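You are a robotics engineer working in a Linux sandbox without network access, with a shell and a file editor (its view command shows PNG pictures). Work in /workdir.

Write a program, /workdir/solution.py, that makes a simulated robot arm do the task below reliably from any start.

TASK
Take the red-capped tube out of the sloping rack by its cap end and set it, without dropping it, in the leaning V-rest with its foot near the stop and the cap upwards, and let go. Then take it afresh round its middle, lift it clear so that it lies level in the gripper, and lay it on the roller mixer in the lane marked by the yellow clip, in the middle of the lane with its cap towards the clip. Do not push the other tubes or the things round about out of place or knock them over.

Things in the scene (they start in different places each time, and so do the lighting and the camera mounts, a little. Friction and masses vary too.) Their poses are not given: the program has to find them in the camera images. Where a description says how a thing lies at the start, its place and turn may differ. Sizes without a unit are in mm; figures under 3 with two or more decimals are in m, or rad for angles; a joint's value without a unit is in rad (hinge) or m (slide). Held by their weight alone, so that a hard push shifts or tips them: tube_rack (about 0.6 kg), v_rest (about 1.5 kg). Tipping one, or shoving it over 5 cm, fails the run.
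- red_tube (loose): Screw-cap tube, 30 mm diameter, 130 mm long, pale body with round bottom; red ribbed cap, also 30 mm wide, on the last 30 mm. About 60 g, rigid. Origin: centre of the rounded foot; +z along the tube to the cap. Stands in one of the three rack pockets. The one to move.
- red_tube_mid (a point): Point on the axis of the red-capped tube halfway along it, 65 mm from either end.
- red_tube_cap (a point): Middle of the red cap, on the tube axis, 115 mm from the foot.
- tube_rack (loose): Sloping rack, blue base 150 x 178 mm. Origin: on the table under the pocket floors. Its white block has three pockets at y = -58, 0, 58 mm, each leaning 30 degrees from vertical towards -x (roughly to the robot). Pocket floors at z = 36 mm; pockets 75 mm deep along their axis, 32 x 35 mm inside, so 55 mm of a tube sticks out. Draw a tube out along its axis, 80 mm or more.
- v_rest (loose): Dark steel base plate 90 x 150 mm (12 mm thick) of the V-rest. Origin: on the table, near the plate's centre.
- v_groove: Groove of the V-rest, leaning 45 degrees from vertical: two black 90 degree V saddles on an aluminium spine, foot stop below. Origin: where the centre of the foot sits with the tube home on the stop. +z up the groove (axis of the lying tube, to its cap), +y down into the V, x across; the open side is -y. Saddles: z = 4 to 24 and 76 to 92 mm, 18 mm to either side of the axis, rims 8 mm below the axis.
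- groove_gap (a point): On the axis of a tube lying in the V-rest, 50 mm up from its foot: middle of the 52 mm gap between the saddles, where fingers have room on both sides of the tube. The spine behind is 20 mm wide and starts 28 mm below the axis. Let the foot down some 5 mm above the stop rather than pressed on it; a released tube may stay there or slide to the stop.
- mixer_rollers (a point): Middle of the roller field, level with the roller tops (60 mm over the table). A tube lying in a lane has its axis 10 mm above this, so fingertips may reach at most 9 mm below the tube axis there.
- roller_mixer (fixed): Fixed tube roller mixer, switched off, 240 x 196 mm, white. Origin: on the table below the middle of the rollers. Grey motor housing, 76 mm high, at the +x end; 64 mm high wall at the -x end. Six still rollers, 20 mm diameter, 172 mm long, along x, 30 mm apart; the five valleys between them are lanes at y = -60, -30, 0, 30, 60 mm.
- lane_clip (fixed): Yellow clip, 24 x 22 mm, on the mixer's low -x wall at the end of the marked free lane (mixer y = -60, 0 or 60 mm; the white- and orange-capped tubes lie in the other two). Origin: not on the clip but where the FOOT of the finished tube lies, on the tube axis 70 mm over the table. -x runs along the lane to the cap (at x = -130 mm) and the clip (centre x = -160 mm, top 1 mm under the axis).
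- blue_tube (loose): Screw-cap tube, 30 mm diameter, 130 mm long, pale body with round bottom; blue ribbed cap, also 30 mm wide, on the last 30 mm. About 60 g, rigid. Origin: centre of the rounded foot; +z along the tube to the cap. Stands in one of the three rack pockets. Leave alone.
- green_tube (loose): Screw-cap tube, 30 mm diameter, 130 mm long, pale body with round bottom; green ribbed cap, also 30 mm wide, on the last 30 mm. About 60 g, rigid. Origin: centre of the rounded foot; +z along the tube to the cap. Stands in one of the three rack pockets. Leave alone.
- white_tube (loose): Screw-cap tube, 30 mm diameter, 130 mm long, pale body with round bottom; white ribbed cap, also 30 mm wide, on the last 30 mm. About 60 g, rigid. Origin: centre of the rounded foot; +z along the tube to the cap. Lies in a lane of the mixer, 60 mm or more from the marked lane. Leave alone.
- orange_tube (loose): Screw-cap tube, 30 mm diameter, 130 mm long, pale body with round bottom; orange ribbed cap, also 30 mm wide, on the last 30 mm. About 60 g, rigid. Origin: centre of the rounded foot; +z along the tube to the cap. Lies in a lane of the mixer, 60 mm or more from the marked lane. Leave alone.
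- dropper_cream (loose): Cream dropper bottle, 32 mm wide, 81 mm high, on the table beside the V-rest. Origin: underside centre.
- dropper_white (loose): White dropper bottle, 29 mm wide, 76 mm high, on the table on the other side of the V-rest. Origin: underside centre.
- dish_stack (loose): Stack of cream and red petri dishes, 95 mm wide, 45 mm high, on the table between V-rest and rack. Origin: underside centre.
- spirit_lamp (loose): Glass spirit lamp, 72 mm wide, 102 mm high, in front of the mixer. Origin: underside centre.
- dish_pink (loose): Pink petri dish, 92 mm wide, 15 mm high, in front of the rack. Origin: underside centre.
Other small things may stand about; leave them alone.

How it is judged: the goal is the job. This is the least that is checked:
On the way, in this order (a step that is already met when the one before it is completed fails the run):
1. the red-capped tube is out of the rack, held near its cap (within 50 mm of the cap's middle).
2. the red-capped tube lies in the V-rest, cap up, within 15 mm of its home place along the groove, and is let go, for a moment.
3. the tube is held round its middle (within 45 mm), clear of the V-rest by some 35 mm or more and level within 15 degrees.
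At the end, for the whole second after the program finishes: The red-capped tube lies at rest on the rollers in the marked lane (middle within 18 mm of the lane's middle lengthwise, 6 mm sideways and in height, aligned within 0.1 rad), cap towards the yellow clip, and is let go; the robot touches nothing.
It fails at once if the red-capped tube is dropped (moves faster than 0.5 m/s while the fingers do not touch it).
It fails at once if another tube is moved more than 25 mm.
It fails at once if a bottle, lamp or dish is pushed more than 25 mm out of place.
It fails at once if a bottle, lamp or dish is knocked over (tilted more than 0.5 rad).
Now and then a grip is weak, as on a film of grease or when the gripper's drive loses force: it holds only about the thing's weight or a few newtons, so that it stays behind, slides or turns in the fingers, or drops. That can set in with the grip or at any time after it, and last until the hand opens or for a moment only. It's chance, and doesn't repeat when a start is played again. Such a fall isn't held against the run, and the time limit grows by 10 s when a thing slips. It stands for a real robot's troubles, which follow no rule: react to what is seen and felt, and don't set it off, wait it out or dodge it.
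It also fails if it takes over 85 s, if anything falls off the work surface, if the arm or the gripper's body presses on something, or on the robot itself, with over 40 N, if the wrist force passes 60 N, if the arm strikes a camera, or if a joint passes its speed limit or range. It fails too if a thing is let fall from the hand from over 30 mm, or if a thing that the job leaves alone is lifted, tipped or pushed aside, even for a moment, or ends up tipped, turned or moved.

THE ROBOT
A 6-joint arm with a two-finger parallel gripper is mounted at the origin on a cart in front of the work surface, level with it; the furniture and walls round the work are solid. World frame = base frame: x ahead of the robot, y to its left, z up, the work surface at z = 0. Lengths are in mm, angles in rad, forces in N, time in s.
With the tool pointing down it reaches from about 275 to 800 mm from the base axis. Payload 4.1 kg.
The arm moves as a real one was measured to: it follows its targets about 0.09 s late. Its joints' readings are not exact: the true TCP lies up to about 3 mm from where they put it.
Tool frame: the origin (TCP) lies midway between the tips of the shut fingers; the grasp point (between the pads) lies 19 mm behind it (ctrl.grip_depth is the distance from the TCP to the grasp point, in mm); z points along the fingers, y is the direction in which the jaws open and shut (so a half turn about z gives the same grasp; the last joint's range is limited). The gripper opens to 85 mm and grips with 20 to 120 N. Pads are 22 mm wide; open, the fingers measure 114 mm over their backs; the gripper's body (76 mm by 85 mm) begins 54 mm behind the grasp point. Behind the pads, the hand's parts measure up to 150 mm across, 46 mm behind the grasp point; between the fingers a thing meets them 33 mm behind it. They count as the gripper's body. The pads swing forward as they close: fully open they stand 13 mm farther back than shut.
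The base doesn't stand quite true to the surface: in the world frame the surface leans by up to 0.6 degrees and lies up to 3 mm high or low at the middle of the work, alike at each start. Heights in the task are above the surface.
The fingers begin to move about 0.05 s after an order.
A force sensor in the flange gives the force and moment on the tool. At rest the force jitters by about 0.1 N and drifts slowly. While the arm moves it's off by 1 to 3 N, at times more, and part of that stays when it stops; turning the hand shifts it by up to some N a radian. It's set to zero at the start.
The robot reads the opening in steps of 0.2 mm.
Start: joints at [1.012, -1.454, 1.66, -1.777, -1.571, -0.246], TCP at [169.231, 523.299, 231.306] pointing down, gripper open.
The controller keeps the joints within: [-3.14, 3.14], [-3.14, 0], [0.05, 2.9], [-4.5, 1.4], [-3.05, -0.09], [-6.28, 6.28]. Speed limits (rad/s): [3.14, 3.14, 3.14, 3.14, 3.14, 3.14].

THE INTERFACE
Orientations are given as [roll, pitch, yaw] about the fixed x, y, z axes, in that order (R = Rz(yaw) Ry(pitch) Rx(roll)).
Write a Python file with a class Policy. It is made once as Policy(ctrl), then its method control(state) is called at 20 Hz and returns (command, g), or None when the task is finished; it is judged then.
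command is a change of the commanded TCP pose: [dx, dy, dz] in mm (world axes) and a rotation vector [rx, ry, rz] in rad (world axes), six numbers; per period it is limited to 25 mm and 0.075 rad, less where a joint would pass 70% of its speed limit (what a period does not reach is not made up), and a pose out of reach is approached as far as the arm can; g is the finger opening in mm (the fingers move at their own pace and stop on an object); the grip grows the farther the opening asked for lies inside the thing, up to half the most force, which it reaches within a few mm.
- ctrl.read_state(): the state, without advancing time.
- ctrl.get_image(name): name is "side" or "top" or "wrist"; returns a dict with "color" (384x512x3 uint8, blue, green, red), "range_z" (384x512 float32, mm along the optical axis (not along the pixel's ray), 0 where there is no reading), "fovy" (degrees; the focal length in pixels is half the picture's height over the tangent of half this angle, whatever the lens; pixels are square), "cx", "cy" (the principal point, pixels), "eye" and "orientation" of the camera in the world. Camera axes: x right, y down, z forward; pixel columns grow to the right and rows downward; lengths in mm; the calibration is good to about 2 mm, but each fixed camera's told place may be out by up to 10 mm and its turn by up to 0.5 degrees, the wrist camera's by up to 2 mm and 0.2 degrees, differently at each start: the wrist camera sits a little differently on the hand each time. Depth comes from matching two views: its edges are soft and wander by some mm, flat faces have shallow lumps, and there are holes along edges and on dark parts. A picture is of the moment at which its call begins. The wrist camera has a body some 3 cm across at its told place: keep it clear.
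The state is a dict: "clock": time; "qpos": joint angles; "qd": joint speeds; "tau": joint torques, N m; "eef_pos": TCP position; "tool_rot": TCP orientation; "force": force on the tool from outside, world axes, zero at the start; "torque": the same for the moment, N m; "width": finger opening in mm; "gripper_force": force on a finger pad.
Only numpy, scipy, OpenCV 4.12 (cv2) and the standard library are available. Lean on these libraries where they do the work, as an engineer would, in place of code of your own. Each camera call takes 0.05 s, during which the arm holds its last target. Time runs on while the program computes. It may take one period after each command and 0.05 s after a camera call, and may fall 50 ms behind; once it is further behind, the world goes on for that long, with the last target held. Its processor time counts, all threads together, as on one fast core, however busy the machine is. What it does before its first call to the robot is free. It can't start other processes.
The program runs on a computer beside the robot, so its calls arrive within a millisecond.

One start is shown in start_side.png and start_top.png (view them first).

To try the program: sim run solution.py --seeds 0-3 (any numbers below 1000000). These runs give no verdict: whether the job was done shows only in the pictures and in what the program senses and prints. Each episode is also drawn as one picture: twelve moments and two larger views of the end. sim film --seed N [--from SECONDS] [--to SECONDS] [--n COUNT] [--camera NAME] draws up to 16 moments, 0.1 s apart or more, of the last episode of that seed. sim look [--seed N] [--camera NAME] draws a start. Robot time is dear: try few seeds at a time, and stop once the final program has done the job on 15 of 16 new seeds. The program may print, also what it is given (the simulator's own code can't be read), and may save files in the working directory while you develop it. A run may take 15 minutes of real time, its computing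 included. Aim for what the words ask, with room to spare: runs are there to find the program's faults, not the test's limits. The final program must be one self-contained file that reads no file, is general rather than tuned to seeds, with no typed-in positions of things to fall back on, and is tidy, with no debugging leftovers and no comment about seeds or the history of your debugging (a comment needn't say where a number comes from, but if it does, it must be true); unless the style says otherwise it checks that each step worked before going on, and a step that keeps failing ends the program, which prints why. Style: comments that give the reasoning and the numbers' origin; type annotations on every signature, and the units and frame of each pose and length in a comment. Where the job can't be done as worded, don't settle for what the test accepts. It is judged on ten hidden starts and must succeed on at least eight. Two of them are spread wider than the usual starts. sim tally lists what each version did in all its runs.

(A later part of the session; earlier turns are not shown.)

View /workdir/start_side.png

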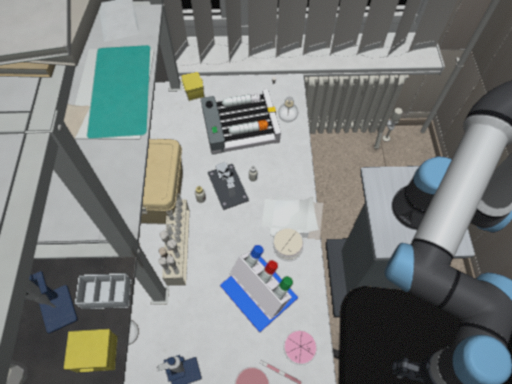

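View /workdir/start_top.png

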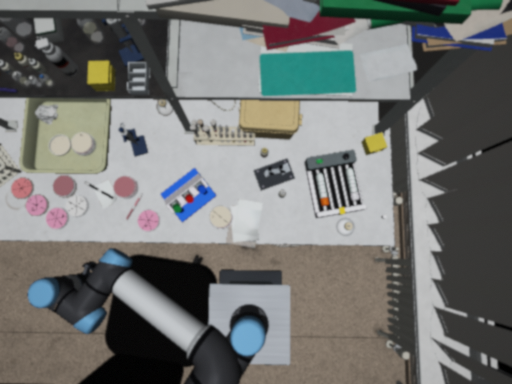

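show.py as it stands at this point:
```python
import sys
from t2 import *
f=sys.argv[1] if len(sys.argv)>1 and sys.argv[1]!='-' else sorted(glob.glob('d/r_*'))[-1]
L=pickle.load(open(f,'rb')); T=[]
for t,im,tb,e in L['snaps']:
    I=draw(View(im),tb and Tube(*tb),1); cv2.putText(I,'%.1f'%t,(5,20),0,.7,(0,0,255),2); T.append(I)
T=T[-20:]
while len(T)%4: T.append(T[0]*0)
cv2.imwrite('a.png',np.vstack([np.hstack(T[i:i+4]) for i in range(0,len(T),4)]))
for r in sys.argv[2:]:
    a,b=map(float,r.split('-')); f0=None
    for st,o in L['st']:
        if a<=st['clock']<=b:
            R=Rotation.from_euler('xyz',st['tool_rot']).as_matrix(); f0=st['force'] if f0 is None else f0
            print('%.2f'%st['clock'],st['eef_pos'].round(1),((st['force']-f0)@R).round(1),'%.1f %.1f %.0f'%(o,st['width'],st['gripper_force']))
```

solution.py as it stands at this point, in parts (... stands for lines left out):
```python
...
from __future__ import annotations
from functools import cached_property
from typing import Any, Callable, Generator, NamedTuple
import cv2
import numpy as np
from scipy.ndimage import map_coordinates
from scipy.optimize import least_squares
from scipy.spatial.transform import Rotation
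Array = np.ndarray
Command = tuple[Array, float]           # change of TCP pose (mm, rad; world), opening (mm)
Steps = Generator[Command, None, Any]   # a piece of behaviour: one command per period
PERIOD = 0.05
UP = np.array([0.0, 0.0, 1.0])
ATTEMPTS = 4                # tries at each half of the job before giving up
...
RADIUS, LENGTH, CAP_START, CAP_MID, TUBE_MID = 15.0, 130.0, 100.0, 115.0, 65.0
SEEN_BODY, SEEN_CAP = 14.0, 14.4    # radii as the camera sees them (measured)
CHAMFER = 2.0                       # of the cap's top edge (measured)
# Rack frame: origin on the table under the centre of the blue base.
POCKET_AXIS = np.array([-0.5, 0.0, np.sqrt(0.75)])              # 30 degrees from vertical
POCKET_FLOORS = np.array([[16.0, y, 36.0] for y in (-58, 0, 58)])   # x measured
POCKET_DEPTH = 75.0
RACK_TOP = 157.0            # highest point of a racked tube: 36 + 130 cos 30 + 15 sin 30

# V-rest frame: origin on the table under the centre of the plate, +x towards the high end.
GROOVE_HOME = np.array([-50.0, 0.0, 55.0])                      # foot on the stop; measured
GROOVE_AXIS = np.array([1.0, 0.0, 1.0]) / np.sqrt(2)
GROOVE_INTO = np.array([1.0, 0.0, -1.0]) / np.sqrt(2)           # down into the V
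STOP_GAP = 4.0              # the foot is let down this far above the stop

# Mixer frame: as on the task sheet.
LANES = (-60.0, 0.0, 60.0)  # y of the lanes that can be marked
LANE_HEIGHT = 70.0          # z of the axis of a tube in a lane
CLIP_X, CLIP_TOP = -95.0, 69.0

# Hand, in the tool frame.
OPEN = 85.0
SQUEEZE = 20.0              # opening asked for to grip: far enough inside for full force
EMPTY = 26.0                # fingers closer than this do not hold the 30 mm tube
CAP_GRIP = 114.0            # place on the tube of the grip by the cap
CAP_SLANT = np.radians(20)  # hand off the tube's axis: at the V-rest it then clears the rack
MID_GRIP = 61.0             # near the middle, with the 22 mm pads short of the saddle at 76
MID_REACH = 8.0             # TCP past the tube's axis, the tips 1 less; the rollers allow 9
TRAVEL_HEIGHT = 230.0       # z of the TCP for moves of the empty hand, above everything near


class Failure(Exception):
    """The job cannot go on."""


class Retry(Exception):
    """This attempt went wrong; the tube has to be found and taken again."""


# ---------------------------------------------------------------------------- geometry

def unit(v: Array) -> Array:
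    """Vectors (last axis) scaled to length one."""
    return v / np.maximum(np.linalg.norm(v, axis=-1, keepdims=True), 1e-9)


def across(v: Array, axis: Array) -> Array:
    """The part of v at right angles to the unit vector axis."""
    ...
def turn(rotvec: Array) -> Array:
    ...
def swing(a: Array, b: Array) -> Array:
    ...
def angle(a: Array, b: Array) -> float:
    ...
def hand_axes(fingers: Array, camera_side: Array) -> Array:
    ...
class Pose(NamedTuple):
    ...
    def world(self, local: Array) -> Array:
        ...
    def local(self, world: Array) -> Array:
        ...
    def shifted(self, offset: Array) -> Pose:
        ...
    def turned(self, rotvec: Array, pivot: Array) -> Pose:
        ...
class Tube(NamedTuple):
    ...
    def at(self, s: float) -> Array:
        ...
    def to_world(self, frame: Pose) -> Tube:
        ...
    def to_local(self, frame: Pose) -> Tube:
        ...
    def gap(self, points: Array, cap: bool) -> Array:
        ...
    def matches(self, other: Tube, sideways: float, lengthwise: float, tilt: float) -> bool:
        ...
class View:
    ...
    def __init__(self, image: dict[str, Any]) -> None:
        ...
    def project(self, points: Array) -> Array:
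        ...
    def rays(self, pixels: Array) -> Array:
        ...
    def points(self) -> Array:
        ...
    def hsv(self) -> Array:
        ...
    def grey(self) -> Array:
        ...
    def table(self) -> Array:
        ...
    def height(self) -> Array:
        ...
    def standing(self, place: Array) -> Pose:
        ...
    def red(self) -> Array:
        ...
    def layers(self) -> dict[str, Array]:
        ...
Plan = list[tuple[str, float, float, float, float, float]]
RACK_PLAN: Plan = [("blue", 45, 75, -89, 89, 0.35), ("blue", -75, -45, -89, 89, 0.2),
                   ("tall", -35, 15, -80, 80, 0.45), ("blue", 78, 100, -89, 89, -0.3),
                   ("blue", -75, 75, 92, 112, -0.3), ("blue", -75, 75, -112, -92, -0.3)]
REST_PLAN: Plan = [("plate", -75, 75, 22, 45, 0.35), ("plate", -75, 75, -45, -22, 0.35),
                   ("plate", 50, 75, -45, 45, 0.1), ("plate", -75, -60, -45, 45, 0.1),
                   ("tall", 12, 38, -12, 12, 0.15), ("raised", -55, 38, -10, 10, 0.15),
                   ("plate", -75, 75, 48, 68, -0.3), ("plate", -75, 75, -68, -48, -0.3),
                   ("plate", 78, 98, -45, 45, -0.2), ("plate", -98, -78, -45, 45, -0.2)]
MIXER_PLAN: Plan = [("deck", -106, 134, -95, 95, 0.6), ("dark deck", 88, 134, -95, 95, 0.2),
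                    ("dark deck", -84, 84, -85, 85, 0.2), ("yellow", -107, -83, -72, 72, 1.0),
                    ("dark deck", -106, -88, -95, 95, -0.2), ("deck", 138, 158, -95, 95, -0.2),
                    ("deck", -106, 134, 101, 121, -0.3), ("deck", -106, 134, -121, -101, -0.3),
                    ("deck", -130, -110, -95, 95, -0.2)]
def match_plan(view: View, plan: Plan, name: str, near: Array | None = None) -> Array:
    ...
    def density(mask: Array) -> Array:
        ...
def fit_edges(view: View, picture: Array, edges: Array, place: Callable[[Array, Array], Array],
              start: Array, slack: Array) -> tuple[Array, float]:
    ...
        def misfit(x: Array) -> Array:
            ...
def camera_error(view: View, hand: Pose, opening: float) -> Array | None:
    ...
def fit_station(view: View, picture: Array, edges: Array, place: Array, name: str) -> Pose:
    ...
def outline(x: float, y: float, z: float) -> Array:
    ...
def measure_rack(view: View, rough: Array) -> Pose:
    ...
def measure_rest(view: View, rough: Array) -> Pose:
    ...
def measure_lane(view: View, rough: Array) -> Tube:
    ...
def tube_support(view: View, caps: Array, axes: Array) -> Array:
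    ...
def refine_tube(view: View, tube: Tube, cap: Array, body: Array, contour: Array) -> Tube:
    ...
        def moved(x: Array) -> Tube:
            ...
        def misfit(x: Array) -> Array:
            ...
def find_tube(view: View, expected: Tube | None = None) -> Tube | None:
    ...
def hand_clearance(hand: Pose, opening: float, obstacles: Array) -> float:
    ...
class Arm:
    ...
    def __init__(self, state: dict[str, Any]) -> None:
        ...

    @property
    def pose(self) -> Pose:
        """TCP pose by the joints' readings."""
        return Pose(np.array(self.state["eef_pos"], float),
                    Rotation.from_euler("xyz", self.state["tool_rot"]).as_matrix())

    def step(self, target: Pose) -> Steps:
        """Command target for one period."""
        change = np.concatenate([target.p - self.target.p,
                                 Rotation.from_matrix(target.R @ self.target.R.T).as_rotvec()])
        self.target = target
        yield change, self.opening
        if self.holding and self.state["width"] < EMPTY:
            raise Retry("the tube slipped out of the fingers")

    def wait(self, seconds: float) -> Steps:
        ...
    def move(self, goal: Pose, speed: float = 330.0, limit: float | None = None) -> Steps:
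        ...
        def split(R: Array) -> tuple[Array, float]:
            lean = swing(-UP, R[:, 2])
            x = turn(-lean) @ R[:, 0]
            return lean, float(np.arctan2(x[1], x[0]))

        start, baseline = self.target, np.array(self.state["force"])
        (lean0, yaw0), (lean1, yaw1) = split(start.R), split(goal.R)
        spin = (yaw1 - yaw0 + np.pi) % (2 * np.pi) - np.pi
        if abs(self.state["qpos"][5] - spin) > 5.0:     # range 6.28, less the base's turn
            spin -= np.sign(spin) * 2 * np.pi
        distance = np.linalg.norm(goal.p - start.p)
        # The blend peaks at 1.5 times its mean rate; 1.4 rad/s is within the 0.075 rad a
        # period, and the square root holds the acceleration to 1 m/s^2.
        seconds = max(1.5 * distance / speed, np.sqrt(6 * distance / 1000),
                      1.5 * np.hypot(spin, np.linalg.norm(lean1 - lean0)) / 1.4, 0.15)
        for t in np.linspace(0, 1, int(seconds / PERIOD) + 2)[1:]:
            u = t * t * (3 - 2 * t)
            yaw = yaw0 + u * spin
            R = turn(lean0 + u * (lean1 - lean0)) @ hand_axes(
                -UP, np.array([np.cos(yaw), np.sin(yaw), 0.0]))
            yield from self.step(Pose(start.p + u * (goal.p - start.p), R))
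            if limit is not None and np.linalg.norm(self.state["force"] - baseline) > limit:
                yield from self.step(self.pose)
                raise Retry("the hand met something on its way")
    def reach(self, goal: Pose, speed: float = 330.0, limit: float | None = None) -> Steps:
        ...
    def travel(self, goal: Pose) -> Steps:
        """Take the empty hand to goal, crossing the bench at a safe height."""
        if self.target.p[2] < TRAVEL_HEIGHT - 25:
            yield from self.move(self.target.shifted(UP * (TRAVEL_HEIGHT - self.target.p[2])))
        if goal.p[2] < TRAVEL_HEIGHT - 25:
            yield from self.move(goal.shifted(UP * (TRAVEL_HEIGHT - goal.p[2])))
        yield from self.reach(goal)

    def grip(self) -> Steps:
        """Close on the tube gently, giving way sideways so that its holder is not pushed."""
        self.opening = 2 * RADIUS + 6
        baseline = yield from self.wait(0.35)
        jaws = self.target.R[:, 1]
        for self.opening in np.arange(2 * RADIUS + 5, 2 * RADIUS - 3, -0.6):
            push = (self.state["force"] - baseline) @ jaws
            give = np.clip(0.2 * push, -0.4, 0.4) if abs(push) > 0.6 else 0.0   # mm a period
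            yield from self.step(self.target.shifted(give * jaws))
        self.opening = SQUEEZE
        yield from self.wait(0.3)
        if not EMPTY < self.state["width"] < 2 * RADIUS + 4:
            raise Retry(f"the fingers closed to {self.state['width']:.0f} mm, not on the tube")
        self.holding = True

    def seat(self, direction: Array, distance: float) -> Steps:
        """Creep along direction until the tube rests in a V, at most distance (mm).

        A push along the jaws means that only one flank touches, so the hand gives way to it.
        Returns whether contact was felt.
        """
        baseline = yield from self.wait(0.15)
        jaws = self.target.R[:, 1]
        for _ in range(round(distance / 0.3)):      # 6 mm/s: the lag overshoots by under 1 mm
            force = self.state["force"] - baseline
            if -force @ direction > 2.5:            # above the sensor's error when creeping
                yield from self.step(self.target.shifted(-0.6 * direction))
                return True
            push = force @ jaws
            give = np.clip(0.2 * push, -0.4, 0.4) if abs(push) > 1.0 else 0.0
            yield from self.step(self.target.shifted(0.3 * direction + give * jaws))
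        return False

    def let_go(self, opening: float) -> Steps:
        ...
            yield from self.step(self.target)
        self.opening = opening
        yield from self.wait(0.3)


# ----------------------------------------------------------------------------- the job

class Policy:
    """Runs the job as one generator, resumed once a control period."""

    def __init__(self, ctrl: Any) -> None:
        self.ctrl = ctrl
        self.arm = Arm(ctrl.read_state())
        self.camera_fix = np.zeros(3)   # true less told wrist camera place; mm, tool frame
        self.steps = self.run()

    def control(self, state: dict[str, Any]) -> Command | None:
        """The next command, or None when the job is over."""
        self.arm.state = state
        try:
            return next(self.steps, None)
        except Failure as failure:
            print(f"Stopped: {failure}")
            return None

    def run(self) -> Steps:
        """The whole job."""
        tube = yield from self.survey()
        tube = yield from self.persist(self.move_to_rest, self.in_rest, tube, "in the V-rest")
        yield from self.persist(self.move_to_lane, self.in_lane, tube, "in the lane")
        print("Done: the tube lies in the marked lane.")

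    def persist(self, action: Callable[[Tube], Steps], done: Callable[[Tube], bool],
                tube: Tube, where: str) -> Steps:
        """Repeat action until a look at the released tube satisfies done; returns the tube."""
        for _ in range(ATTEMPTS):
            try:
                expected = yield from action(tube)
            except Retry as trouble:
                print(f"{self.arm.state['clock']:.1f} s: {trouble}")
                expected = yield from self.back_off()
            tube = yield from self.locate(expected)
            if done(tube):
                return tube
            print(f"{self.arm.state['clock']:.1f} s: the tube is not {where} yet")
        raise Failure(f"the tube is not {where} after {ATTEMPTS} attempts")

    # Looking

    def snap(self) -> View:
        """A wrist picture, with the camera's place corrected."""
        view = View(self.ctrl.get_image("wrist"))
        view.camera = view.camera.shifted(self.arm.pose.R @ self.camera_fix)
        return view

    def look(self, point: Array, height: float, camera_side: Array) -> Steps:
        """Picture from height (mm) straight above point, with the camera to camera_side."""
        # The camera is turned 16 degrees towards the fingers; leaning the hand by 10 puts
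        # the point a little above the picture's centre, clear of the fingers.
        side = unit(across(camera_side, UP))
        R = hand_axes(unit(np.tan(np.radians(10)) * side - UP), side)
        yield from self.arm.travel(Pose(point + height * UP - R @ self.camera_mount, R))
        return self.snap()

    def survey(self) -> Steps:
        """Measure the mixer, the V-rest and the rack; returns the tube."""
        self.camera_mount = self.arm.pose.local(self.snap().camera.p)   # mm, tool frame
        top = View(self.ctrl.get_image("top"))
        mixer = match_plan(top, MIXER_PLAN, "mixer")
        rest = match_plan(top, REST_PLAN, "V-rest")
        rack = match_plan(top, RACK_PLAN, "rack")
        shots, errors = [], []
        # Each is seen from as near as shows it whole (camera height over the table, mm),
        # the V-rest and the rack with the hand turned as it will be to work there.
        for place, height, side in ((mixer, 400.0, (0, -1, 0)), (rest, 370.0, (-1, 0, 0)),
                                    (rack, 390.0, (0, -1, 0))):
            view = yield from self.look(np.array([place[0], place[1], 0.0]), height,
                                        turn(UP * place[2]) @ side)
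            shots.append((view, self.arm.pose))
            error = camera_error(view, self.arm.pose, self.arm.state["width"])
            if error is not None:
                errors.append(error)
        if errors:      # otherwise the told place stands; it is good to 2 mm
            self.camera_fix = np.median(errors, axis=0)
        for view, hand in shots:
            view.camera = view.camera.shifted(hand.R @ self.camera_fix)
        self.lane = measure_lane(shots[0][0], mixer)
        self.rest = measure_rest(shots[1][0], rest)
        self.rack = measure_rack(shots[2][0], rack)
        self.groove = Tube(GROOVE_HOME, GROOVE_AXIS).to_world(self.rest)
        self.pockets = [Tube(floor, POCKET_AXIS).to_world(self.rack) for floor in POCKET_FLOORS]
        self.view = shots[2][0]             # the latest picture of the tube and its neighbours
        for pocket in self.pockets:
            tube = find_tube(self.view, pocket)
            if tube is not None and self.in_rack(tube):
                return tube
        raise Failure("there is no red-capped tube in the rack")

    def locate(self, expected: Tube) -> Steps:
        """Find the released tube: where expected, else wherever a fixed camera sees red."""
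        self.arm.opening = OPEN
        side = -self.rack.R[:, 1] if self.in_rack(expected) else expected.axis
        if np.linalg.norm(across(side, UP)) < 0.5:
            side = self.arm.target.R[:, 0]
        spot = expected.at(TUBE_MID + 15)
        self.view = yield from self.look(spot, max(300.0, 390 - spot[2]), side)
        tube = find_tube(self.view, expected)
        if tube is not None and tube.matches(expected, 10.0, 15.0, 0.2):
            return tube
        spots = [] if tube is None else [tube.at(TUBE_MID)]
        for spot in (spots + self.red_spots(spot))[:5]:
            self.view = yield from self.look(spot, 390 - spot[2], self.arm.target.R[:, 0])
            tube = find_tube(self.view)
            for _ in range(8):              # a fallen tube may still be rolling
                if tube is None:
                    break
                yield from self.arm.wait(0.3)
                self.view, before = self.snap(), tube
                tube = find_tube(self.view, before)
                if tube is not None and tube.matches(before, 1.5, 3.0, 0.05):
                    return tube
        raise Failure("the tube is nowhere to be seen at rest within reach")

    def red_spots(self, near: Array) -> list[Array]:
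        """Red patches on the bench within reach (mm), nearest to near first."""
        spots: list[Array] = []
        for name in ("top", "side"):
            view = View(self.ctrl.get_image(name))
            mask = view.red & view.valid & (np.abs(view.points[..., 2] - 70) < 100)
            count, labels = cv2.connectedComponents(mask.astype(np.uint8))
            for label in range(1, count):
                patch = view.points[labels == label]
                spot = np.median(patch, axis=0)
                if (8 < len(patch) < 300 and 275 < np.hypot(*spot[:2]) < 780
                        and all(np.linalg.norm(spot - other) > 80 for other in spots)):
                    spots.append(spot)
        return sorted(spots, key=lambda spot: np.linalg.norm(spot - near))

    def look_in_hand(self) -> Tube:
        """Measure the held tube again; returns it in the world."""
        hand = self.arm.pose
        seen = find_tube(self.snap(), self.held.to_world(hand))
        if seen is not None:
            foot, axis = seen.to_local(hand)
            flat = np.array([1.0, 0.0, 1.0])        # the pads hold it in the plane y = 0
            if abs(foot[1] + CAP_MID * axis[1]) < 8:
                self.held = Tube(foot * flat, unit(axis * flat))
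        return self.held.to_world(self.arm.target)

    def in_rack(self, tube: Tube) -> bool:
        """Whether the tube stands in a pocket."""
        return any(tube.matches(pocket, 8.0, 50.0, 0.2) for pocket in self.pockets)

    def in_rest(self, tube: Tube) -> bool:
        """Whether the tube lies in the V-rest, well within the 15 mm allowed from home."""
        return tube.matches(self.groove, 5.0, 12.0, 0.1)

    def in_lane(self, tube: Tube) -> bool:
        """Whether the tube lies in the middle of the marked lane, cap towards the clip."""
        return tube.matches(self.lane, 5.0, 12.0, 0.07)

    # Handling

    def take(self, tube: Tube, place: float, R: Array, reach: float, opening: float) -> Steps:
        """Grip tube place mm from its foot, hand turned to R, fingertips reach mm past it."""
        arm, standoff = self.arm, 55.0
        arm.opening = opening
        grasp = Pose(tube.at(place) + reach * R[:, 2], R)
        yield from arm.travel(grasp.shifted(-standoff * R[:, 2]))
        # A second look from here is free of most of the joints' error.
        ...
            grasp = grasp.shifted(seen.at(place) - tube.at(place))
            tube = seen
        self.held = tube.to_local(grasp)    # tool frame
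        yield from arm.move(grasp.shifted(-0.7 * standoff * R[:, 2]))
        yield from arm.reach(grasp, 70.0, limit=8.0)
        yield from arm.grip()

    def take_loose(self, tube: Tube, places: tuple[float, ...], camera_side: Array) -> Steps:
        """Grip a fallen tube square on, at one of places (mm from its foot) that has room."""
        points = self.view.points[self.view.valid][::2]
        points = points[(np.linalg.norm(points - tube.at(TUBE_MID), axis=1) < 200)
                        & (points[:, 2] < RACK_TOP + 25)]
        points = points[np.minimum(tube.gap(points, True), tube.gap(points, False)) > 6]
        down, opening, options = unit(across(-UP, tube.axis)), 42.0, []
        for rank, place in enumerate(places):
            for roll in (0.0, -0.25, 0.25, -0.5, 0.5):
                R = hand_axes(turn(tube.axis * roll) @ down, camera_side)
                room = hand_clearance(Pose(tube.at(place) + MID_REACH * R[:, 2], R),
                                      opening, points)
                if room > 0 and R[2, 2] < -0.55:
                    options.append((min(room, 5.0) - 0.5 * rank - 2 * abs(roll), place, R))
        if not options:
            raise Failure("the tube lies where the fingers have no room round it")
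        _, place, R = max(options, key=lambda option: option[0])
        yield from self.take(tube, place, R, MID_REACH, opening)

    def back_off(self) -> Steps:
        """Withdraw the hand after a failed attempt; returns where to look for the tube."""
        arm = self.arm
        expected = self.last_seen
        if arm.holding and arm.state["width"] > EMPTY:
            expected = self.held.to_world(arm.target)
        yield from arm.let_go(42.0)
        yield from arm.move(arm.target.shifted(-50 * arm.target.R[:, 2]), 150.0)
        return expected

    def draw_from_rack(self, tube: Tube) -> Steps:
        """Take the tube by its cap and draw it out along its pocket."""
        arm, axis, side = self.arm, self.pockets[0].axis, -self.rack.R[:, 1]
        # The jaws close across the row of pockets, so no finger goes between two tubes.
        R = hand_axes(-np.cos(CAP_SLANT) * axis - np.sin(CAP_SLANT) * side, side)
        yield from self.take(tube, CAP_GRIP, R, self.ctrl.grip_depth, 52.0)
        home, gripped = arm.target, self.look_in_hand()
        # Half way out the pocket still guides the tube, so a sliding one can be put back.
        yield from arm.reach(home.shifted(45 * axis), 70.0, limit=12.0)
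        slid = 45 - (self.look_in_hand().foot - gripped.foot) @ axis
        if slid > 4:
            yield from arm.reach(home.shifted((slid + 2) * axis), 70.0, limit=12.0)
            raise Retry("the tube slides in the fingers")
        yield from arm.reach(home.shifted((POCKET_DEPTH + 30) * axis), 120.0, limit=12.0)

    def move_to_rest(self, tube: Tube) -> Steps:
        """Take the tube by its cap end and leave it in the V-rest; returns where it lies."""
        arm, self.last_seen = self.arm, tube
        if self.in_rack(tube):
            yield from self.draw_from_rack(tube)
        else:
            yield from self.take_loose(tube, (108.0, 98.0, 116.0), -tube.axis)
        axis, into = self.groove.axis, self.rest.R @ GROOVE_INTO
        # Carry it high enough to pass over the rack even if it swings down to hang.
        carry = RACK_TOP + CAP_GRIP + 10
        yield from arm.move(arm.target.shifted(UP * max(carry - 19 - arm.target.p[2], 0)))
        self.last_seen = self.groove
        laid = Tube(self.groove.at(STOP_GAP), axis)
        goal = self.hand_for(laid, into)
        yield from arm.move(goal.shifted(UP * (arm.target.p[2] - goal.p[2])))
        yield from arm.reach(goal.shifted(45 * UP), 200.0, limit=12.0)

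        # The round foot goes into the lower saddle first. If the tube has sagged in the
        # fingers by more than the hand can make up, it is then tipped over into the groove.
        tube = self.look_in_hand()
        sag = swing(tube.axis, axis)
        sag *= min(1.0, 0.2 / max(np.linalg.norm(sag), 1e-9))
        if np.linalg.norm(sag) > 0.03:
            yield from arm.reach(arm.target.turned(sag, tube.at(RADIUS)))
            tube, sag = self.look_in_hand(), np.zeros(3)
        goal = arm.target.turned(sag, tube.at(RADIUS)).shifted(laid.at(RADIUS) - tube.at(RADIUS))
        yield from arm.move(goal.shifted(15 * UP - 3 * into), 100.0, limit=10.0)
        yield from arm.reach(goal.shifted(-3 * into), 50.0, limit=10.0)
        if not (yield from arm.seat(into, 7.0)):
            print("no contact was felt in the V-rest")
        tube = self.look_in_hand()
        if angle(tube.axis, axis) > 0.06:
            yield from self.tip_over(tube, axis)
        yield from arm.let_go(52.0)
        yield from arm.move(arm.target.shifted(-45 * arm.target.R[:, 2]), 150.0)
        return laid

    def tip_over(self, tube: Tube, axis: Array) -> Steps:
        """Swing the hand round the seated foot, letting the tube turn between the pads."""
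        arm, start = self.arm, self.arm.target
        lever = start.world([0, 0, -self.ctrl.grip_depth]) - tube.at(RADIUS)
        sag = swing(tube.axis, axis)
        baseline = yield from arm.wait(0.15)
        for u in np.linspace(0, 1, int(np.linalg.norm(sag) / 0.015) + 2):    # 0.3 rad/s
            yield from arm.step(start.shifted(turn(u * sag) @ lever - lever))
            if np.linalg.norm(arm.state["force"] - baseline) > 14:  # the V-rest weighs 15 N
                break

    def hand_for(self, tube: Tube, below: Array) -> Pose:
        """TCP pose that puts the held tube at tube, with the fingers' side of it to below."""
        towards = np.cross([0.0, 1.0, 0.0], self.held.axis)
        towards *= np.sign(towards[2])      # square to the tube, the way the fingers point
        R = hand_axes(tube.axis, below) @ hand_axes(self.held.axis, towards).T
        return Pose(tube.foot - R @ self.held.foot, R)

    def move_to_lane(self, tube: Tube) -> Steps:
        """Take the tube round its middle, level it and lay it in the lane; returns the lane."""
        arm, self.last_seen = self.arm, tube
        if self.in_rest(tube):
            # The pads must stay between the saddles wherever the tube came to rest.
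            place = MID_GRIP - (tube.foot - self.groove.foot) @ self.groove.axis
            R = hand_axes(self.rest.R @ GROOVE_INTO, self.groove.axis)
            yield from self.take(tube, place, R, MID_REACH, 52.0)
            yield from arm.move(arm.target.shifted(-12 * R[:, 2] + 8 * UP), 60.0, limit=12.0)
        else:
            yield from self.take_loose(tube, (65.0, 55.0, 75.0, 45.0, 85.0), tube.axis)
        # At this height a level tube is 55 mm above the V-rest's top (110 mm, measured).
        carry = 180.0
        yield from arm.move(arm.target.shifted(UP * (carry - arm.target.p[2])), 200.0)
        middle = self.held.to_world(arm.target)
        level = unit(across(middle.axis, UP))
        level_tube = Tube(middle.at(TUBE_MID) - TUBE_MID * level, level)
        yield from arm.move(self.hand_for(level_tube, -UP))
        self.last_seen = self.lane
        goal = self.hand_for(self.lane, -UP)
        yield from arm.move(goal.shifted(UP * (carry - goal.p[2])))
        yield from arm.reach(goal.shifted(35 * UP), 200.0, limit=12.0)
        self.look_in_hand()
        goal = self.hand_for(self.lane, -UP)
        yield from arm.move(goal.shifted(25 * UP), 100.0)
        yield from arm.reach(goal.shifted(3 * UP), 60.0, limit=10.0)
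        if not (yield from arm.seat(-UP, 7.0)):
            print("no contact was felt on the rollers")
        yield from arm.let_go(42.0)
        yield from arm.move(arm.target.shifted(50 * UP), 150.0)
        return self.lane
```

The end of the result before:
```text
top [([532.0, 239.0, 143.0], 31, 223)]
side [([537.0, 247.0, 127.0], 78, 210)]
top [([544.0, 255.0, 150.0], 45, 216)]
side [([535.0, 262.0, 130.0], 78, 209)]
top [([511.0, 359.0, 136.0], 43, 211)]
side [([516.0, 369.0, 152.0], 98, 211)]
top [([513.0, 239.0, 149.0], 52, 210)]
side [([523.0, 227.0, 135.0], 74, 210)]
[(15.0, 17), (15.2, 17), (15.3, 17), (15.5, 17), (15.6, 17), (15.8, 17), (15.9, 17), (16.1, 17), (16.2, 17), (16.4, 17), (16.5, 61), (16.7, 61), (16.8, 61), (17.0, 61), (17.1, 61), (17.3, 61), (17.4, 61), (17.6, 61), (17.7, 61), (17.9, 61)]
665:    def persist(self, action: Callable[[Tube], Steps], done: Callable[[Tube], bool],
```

```bash
cd /workdir; python3 - <<'E'
s=open('solution.py').read()
s=s.replace('''class Retry(Exception):
    """This attempt went wrong; the tube has to be found and taken again."""
''','''class Retry(Exception):
    """This attempt went wrong; the tube has to be found and taken again."""


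class Bump(Retry):
    """A guarded move met something."""
''')
s=s.replace('raise Retry("the hand met something on its way")','raise Bump("the hand or the tube met something on its way")')
s=s.replace('''EMPTY = 26.0 ''','''FIRM = 40.0                 # pad force (N) of a sound grip; the full force is 60
EMPTY = 25.0 ''')
s=s.replace('''    def step(self, target: Pose)''','''    @property
    def firm(self) -> bool:
        """Whether the pads press as hard as they were asked to."""
        return self.state["gripper_force"] > FIRM

    def step(self, target: Pose)''')
a=s.index('    def grip(self)'); b=s.index('    def seat(self')
s=s[:a]+'''    def grip(self) -> Steps:
        """Close on the tube gently, giving way sideways so that its holder is not pushed."""
        jaws = self.target.R[:, 1]
        for _ in range(2):                  # a grip that feels weak is made once more
            self.opening = 2 * RADIUS + 6
            baseline = yield from self.wait(0.35)
            for self.opening in np.arange(2 * RADIUS + 5, 2 * RADIUS - 3, -0.6):
                push = (self.state["force"] - baseline) @ jaws
                give = np.clip(0.2 * push, -0.4, 0.4) if abs(push) > 0.6 else 0.0   # mm
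                yield from self.step(self.target.shifted(give * jaws))
            self.opening = SQUEEZE
            yield from self.wait(0.3)
            if not EMPTY < self.state["width"] < 2 * RADIUS + 4:
                raise Retry(f"the fingers closed to {self.state['width']:.0f} mm, not on the tube")
            if self.firm:
                break
        self.holding = True

'''+s[b:]
s=s.replace("GROOVE_HOME = np.array([-50.0, 0.0, 55.0]) ","GROOVE_HOME = np.array([-51.2, 0.0, 54.7]) ").replace("STOP_GAP = 4.0 ","STOP_GAP = 5.0 ")
a=s.index('class Policy:'); b=s.index('    # Looking')
s=s[:a]+'''class Policy:
    """Runs the job as one generator, resumed once a control period."""

    camera_mount: Array     # told place of the wrist camera; mm, tool frame
    rack: Pose
    rest: Pose
    pockets: list[Tube]     # a tube in each pocket, world
    groove: Tube            # the tube at home in the V-rest, world
    lane: Tube              # the finished tube, world
    held: Tube              # the tube in the hand, tool frame
    view: View              # the latest picture of the loose tube and what is round it

    def __init__(self, ctrl: Any) -> None:
        self.ctrl = ctrl
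        self.arm = Arm(ctrl.read_state())
        self.parked = self.arm.pose     # from here the arm hides nothing from the cameras
        self.camera_fix = np.zeros(3)   # true less told wrist camera place; mm, tool frame
        self.steps = self.run()

    def control(self, state: dict[str, Any]) -> Command | None:
        """The next command, or None when the job is over."""
        self.arm.state = state
        try:
            return next(self.steps, None)
        except Failure as failure:
            print(f"Stopped: {failure}")
            return None

    def note(self, text: object) -> None:
        """Report something that did not go as planned."""
        print(f"{self.arm.state['clock']:.1f} s: {text}")

    def run(self) -> Steps:
        """The whole job."""
        tube = yield from self.survey()
        tube = yield from self.persist(self.move_to_rest, self.in_rest, tube, "in the V-rest")
        yield from self.persist(self.move_to_lane, self.in_lane, tube, "in the lane")
        print("Done: the tube lies in the marked lane.")

    def persist(self, action: Callable[[Tube], Steps], done: Callable[[Tube], bool],
                tube: Tube, where: str) -> Steps:
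        """Repeat action until a look at the released tube satisfies done; returns the tube."""
        arm = self.arm
        for _ in range(ATTEMPTS):
            try:
                expected = yield from action(tube)
            except Retry as trouble:
                # Here the tube has either left the hand or rests where it was taken from.
                self.note(trouble)
                expected = tube
                if arm.holding and np.linalg.norm(arm.target.p - tube.at(TUBE_MID)) > 100:
                    expected = Tube(self.held.to_world(arm.pose).foot * [1, 1, 0], tube.axis)
                yield from arm.let_go(42.0)
                yield from arm.move(arm.target.shifted(-45 * arm.target.R[:, 2]), 150.0)
            tube = yield from self.locate(expected)
            if done(tube):
                return tube
            self.note(f"the tube is not {where} yet")
        raise Failure(f"the tube is not {where} after {ATTEMPTS} attempts")

'''+s[b:]
s=s.replace("self.snap().camera.p)   # mm, tool frame","self.snap().camera.p)").replace("self.view = shots[2][0]             # the latest picture of the tube and its neighbours","self.view = shots[2][0]")
a=s.index('    def locate(self'); b=s.index('    def in_rack(self')
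s=s[:a]+'''    def locate(self, expected: Tube) -> Steps:
        """Find the released tube: where expected, else wherever a fixed camera sees red."""
        self.arm.opening = OPEN
        side = self.arm.target.R[:, 0]
        if self.in_rest(expected):          # turn the hand now for the next grasp
            side = expected.axis
        tube = yield from self.inspect(expected.at(TUBE_MID + 15), side, expected)
        for park in (False, True):
            if tube is not None:
                break
            if park:
                yield from self.arm.travel(self.parked)
            for spot in self.red_spots(expected.foot)[:2]:
                tube = yield from self.inspect(spot, side, None)
                if tube is not None:
                    break
        if tube is None:
            raise Failure("the tube is nowhere to be seen at rest within reach")
        return tube

    def inspect(self, spot: Array, side: Array, expected: Tube | None) -> Steps:
        """Look down at spot (mm); returns the tube once it is seen well and at rest, or None."""
        for _ in range(3):
            self.view = yield from self.look(spot, max(300.0, 390 - spot[2]), side)
            tube = find_tube(self.view, expected)
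            if tube is None or (expected is not None and tube.matches(expected, 5.0, 12.0, 0.15)):
                return tube
            for _ in range(10):             # a fallen tube may still be rolling
                yield from self.arm.wait(0.3)
                self.view, before = self.snap(), tube
                tube = find_tube(self.view, before)
                if tube is None:            # it has rolled out of the picture
                    return None
                if tube.matches(before, 1.5, 3.0, 0.06):
                    break
            if np.linalg.norm((tube.at(TUBE_MID) - spot)[:2]) < 70:
                return tube
            spot = tube.at(TUBE_MID)        # from right above, the room round it shows too
        return tube

    def red_spots(self, near: Array) -> list[Array]:
        """Red patches on the bench within reach (mm), nearest to near first."""
        spots: list[Array] = []
        for name in ("top", "side"):
            view = View(self.ctrl.get_image(name))
            mask = view.red & view.valid & (np.abs(view.points[..., 2] - 70) < 100)
            count, labels = cv2.connectedComponents(mask.astype(np.uint8))
            for label in range(1, count):
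                patch = view.points[labels == label]    # a whole cap covers 30 to 100 pixels
                spot = np.median(patch, axis=0)
                if (8 < len(patch) < 300 and 275 < np.hypot(*spot[:2]) < 800
                        and all(np.linalg.norm(spot - other) > 80 for other in spots)):
                    spots.append(spot)
        return sorted(spots, key=lambda spot: np.linalg.norm(spot - near))

    def look_in_hand(self) -> Tube:
        """Measure the held tube again (a poor picture changes nothing); returns it, world."""
        hand = self.arm.pose
        seen = find_tube(self.snap(), self.held.to_world(hand))
        if seen is not None:
            foot, axis = seen.to_local(hand)
            flat = np.array([1.0, 0.0, 1.0])        # the pads hold it in the plane y = 0
            if abs(foot[1] + CAP_MID * axis[1]) < 8:
                self.held = Tube(foot * flat, unit(axis * flat))
        return self.held.to_world(self.arm.target)

'''+s[b:]
a=s.index('    def take_loose(self')
s=s[:a]+'''    def take_loose(self, tube: Tube, places: tuple[float, ...], camera_side: Array) -> Steps:
        """Grip a fallen tube square on, at one of places (mm from its foot) that has room."""
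        points, heights = self.view.points[self.view.valid], self.view.height[self.view.valid]
        near = (np.linalg.norm(points - tube.at(TUBE_MID), axis=1) < 200) & (heights < 200)
        points, heights = points[near][::2], heights[near][::2]
        other = np.minimum(tube.gap(points, True), tube.gap(points, False)) > 6
        down, opening = unit(across(-UP, tube.axis)), 42.0
        # If nothing else will do, flat litter such as paper is left to the force guard.
        for floor, rolls in ((-10.0, (0.0, -0.25, 0.25, -0.5, 0.5)), (28.0, (0.0,))):
            obstacles, options = points[other & (heights > floor)], []
            for rank, place in enumerate(places):
                for roll in rolls:
                    R = hand_axes(turn(tube.axis * roll) @ down, camera_side)
                    room = hand_clearance(Pose(tube.at(place) + MID_REACH * R[:, 2], R),
                                          opening, obstacles)
                    if room > 0 and R[2, 2] < -0.55:
                        options.append((min(room, 5.0) - 0.5 * rank - 2 * abs(roll), place, R))
            if options:
                _, place, R = max(options, key=lambda option: option[0])
                yield from self.take(tube, place, R, MID_REACH, opening)
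                return
        raise Failure("the tube lies where the fingers have no room round it")

    def try_lift(self, offset: Array) -> Steps:
        """Lift by offset (mm), no farther than lets a slipping tube be put back as it was."""
        arm, home = self.arm, self.arm.target
        before = self.look_in_hand()
        try:
            yield from arm.reach(home.shifted(offset), 70.0, limit=12.0)
        except Bump:
            yield from arm.move(home, 50.0)
            raise
        after = self.look_in_hand()
        risen = min((after.at(s) - before.at(s)) @ unit(offset) for s in (RADIUS, CAP_MID))
        if risen < np.linalg.norm(offset) - 4 or not arm.firm:
            yield from arm.reach(home.shifted(offset - max(risen - 2, 0) * unit(offset)),
                                 70.0, limit=12.0)
            raise Retry("the grip is weak")

    def hand_for(self, tube: Tube, below: Array) -> Pose:
        """TCP pose that puts the held tube at tube, with the fingers' side of it to below."""
        towards = np.cross([0.0, 1.0, 0.0], self.held.axis)
        if towards[2] < 0:                  # square to the tube, the way the fingers point
            towards = -towards
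        R = hand_axes(tube.axis, below) @ hand_axes(self.held.axis, towards).T
        return Pose(tube.foot - R @ self.held.foot, R)

    def line_up(self, axis: Array, upright: Array, most: float) -> Steps:
        """Turn the hand to bring the held tube along axis; returns the tube, world.

        The hand stays within most (rad) of the orientation upright, where it has room.
        """
        arm = self.arm
        tube = self.look_in_hand()
        wanted = Rotation.from_matrix(turn(swing(tube.axis, axis)) @ arm.target.R @ upright.T)
        allowed = wanted.as_rotvec() * min(1.0, most / max(wanted.magnitude(), 1e-9))
        change = Rotation.from_matrix(turn(allowed) @ upright @ arm.target.R.T).as_rotvec()
        if np.linalg.norm(change) < 0.02:   # about the camera's error
            return tube
        yield from arm.reach(arm.target.turned(change, tube.at(TUBE_MID)))
        return self.look_in_hand()

    def set_down(self, over: Pose, lower: Callable[[Array], Steps], opening: float) -> Steps:
        """From the pose over, run lower (given the hand's orientation there), then let go.

        A tube that meets something early has moved in the fingers, so it goes up again to
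        be measured; it is never let go in the air.
        """
        arm = self.arm
        for _ in range(ATTEMPTS):
            try:
                yield from lower(over.R)
                break
            except Bump as trouble:
                self.note(trouble)
                yield from arm.reach(arm.target.shifted(UP * (over.p[2] - arm.target.p[2])), 150.0)
        else:
            raise Failure("the tube cannot be set down")
        yield from arm.let_go(opening)
        yield from arm.move(arm.target.shifted(-45 * arm.target.R[:, 2]), 150.0)

    def draw_from_rack(self, tube: Tube) -> Steps:
        """Take the tube by its cap and draw it out along its pocket."""
        arm, axis, side = self.arm, self.pockets[0].axis, -self.rack.R[:, 1]
        # The jaws close across the row of pockets, so no finger goes between two tubes.
        R = hand_axes(-np.cos(CAP_SLANT) * axis - np.sin(CAP_SLANT) * side, side)
        yield from self.take(tube, CAP_GRIP, R, self.ctrl.grip_depth, 52.0)
        home = arm.target
        yield from self.try_lift(45 * axis)     # half way out the pocket still guides it
        # 30 mm to spare: a tube that slid that far would have left the fingers.
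        yield from arm.move(home.shifted((POCKET_DEPTH + 30) * axis), 120.0)

    def move_to_rest(self, tube: Tube) -> Steps:
        """Take the tube by its cap end and leave it in the V-rest; returns where it lies."""
        arm = self.arm
        if self.in_rack(tube):
            yield from self.draw_from_rack(tube)
        else:
            yield from self.take_loose(tube, (108.0, 100.0, 116.0), -tube.axis)
            yield from self.try_lift(15 * UP)
        laid = Tube(self.groove.at(STOP_GAP), self.groove.axis)
        over = self.hand_for(laid, self.rest.R @ GROOVE_INTO).shifted(65 * UP)
        # Both heights leave room below for a tube that has swung down to hang by its cap.
        carry = RACK_TOP + CAP_GRIP
        yield from arm.move(arm.target.shifted(UP * (carry - arm.target.p[2])))
        yield from arm.move(over.shifted(UP * (carry - over.p[2])))
        yield from arm.reach(over, 200.0)
        yield from self.set_down(over, lambda R: self.lower_into_rest(laid, R), 52.0)
        return laid

    def lower_into_rest(self, laid: Tube, upright: Array) -> Steps:
        """Seat the round foot in the lower saddle, then tip over a tube that has sagged."""
        arm, into = self.arm, self.rest.R @ GROOVE_INTO
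        tube = yield from self.line_up(laid.axis, upright, 0.2)
        goal = arm.target.shifted(laid.at(RADIUS) - tube.at(RADIUS) - 3 * into)
        yield from arm.move(goal.shifted(20 * UP), 120.0, limit=8.0)
        yield from arm.reach(goal, 50.0, limit=8.0)
        touched = yield from arm.seat(into, 7.0)
        tube = self.look_in_hand()
        if not touched and np.linalg.norm(tube.at(RADIUS) - laid.at(RADIUS)) > 8:
            raise Bump("the tube's foot is not in the saddle")
        sag = swing(tube.axis, laid.axis)
        if np.linalg.norm(sag) < 0.06:      # the cap is within a few mm of its place
            return
        # The hand swings round the foot without turning; the tube turns between the pads.
        start = arm.target
        lever = ((start.p - tube.at(RADIUS)) @ tube.axis
                 - self.ctrl.grip_depth * start.R[:, 2] @ tube.axis) * tube.axis
        baseline = yield from arm.wait(0.15)
        for u in np.linspace(0, 1, int(np.linalg.norm(sag) / 0.02) + 2):     # 0.4 rad/s
            yield from arm.step(start.shifted(turn(u * sag) @ lever - lever))
            if np.linalg.norm(arm.state["force"] - baseline) > 14:  # the V-rest weighs 15 N
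                raise Bump("the tube does not tip into the groove")
        yield from arm.wait(0.15)

    def move_to_lane(self, tube: Tube) -> Steps:
        """Take the tube round its middle, level it and lay it in the lane; returns the lane."""
        arm = self.arm
        if self.in_rest(tube):
            # The pads must stay between the saddles wherever the tube came to rest.
            place = MID_GRIP - (tube.foot - self.groove.foot) @ self.groove.axis
            R = hand_axes(self.rest.R @ GROOVE_INTO, self.groove.axis)
            yield from self.take(tube, place, R, MID_REACH, 52.0)
        else:
            yield from self.take_loose(tube, (65.0, 55.0, 75.0, 45.0, 85.0), tube.axis)
        yield from self.try_lift(15 * UP)
        carry = RACK_TOP + 25               # also 55 mm over the V-rest's top (110, measured)
        yield from arm.move(arm.target.shifted(UP * (carry - arm.target.p[2])), 200.0)
        tube = self.held.to_world(arm.target)
        level = unit(across(tube.axis, UP))
        yield from arm.reach(self.hand_for(Tube(tube.at(TUBE_MID) - TUBE_MID * level, level), -UP))
        over = self.hand_for(self.lane, -UP).shifted(65 * UP)   # room for a tube that has tipped
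        yield from self.line_up(level, arm.target.R, 0.5)
        yield from arm.move(over.shifted(UP * (carry - over.p[2])))
        yield from arm.reach(over, 200.0)
        yield from self.set_down(over, self.lower_into_lane, 42.0)
        return self.lane

    def lower_into_lane(self, upright: Array) -> Steps:
        """Lower the tube onto the rollers, which push level one that still slopes."""
        arm = self.arm
        # Leaning up to 0.5 rad, the hand's body still clears the mixer and the other tubes.
        tube = yield from self.line_up(self.lane.axis, upright, 0.5)
        place = (arm.target.p - tube.foot) @ tube.axis      # where the tube is held
        goal = arm.target.shifted(self.lane.at(place) - tube.at(place) + 3 * UP)
        if angle(tube.axis, self.lane.axis) < 0.06:
            yield from arm.move(goal.shifted(20 * UP), 120.0, limit=8.0)
            yield from arm.reach(goal, 50.0, limit=8.0)
        else:
            yield from arm.move(goal.shifted(UP * (arm.target.p[2] - goal.p[2])))
            yield from arm.reach(goal, 40.0, limit=25.0)
        if not (yield from arm.seat(-UP, 7.0)):
            if self.look_in_hand().at(TUBE_MID)[2] > self.lane.at(TUBE_MID)[2] + 6:
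                raise Bump("the tube has not reached the rollers")
'''
open('solution.py','w').write(s)
E
cat >> hooks.py <<'E'
# fault injection: (grip number, delay after it, opening forced, duration or None=until opened)
FAULT=__FAULT__
_P2=Policy
class Policy(_P2):
    n=0; was=False; t0=None; over=False
    def control(s,st):
        r=_P2.control(s,st)
        if r is None or FAULT is None: return r
        if s.arm.holding and not s.was:
            s.n+=1
            if s.n==FAULT[0]: s.t0=st['clock']+FAULT[1]
        s.was=s.arm.holding
        if s.t0 and not s.over and st['clock']>=s.t0:
            if r[1]>31 or (FAULT[3] and st['clock']>s.t0+FAULT[3]): s.over=True; print('  fault over %.1f'%st['clock'])
            else: return r[0],max(r[1],FAULT[2])
        return r
E
cat > go.sh <<'E'
#!/bin/bash
# usage: go.sh seeds fault
n=dev_$$.py; (cat solution.py; sed "s/__FAULT__/${2:-None}/" hooks.py) > $n; sim run $n --seeds $1; rm $n
E
chmod +x go.sh; ./go.sh 6 "(1,3.0,29.9,None)"; python3 show.py
```

View /workdir/a.png

```text
seed 6: ran (43.49 s, 0.99 s of it while the program computed)
  peaks (forces smoothed over 0.04 s; joint_speed as a share of its limit): {'wrist_N': 3.25, 'joint_speed': 0.62}
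  printed:
      9.0 pocket mid [-0.38 -1.76 -0.46] cap [-1.35  0.01 -0.5 ] ang [-1.11  2.03]
      11.0 pocket mid [-0.31 -1.15 -0.68] cap [-1.1  -0.46 -0.69] ang [-0.91  0.79]
      13.8 grip gave 0.0 [-0.12  0.27 -2.25]
      13.8 held cap [ -0.28  -0.02 -19.45] ang -21.7 -0.4 w 28.7 gf 59
      15.1 held cap [ -0.34  -0.02 -19.37] ang -20.9 -0.2 w 28.7 gf 59
      18.7 held cap [ -0.27  -0.02 -19.63] ang -20.5 -0.2 w 29.9 gf 2
      21.4 seat True 6.0 lat 0.3
      21.4 held cap [  0.04  -0.04 -19.81] ang -25.1 -0.2 w 29.9 gf 2
      fault over 22.2
      27.4 groove mid [ 0.96 -0.27 -0.18] cap [-0.12 -0.41 -0.19] ang [-1.23 -0.16]
      29.2 groove mid [ 1.61  0.13 -1.1 ] cap [ 0.2  -0.21 -1.12] ang [-1.61 -0.38]
      32.0 grip gave -0.6 [-0.81  2.02 -1.28]
      32.0 held cap [54.04 -0.18 -6.29] ang 91.0 -0.0 w 27.9 gf 59
      32.6 held cap [54.01 -0.21 -6.12] ang 91.3 -0.0 w 27.9 gf 59
      34.3 held cap [54.03 -0.17 -6.14] ang 91.1 -0.0 w 27.9 gf 59
      37.2 held cap [54.25 -0.12 -6.12] ang 91.2 -0.1 w 27.9 gf 59
      39.4 seat True 3.0 lat -0.0
      42.1 lane mid [ 0.35  0.06 -0.14] cap [-0.17 -0.38 -0.15] ang [-0.6  -0.51]
    Done: the tube lies in the marked lane.
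    d/r_1799218055814.pkl fix [-0.01 -0.13  1.22]
seed 6 drawn, picture: /workdir/pics/film_18_6.png
1 run
```

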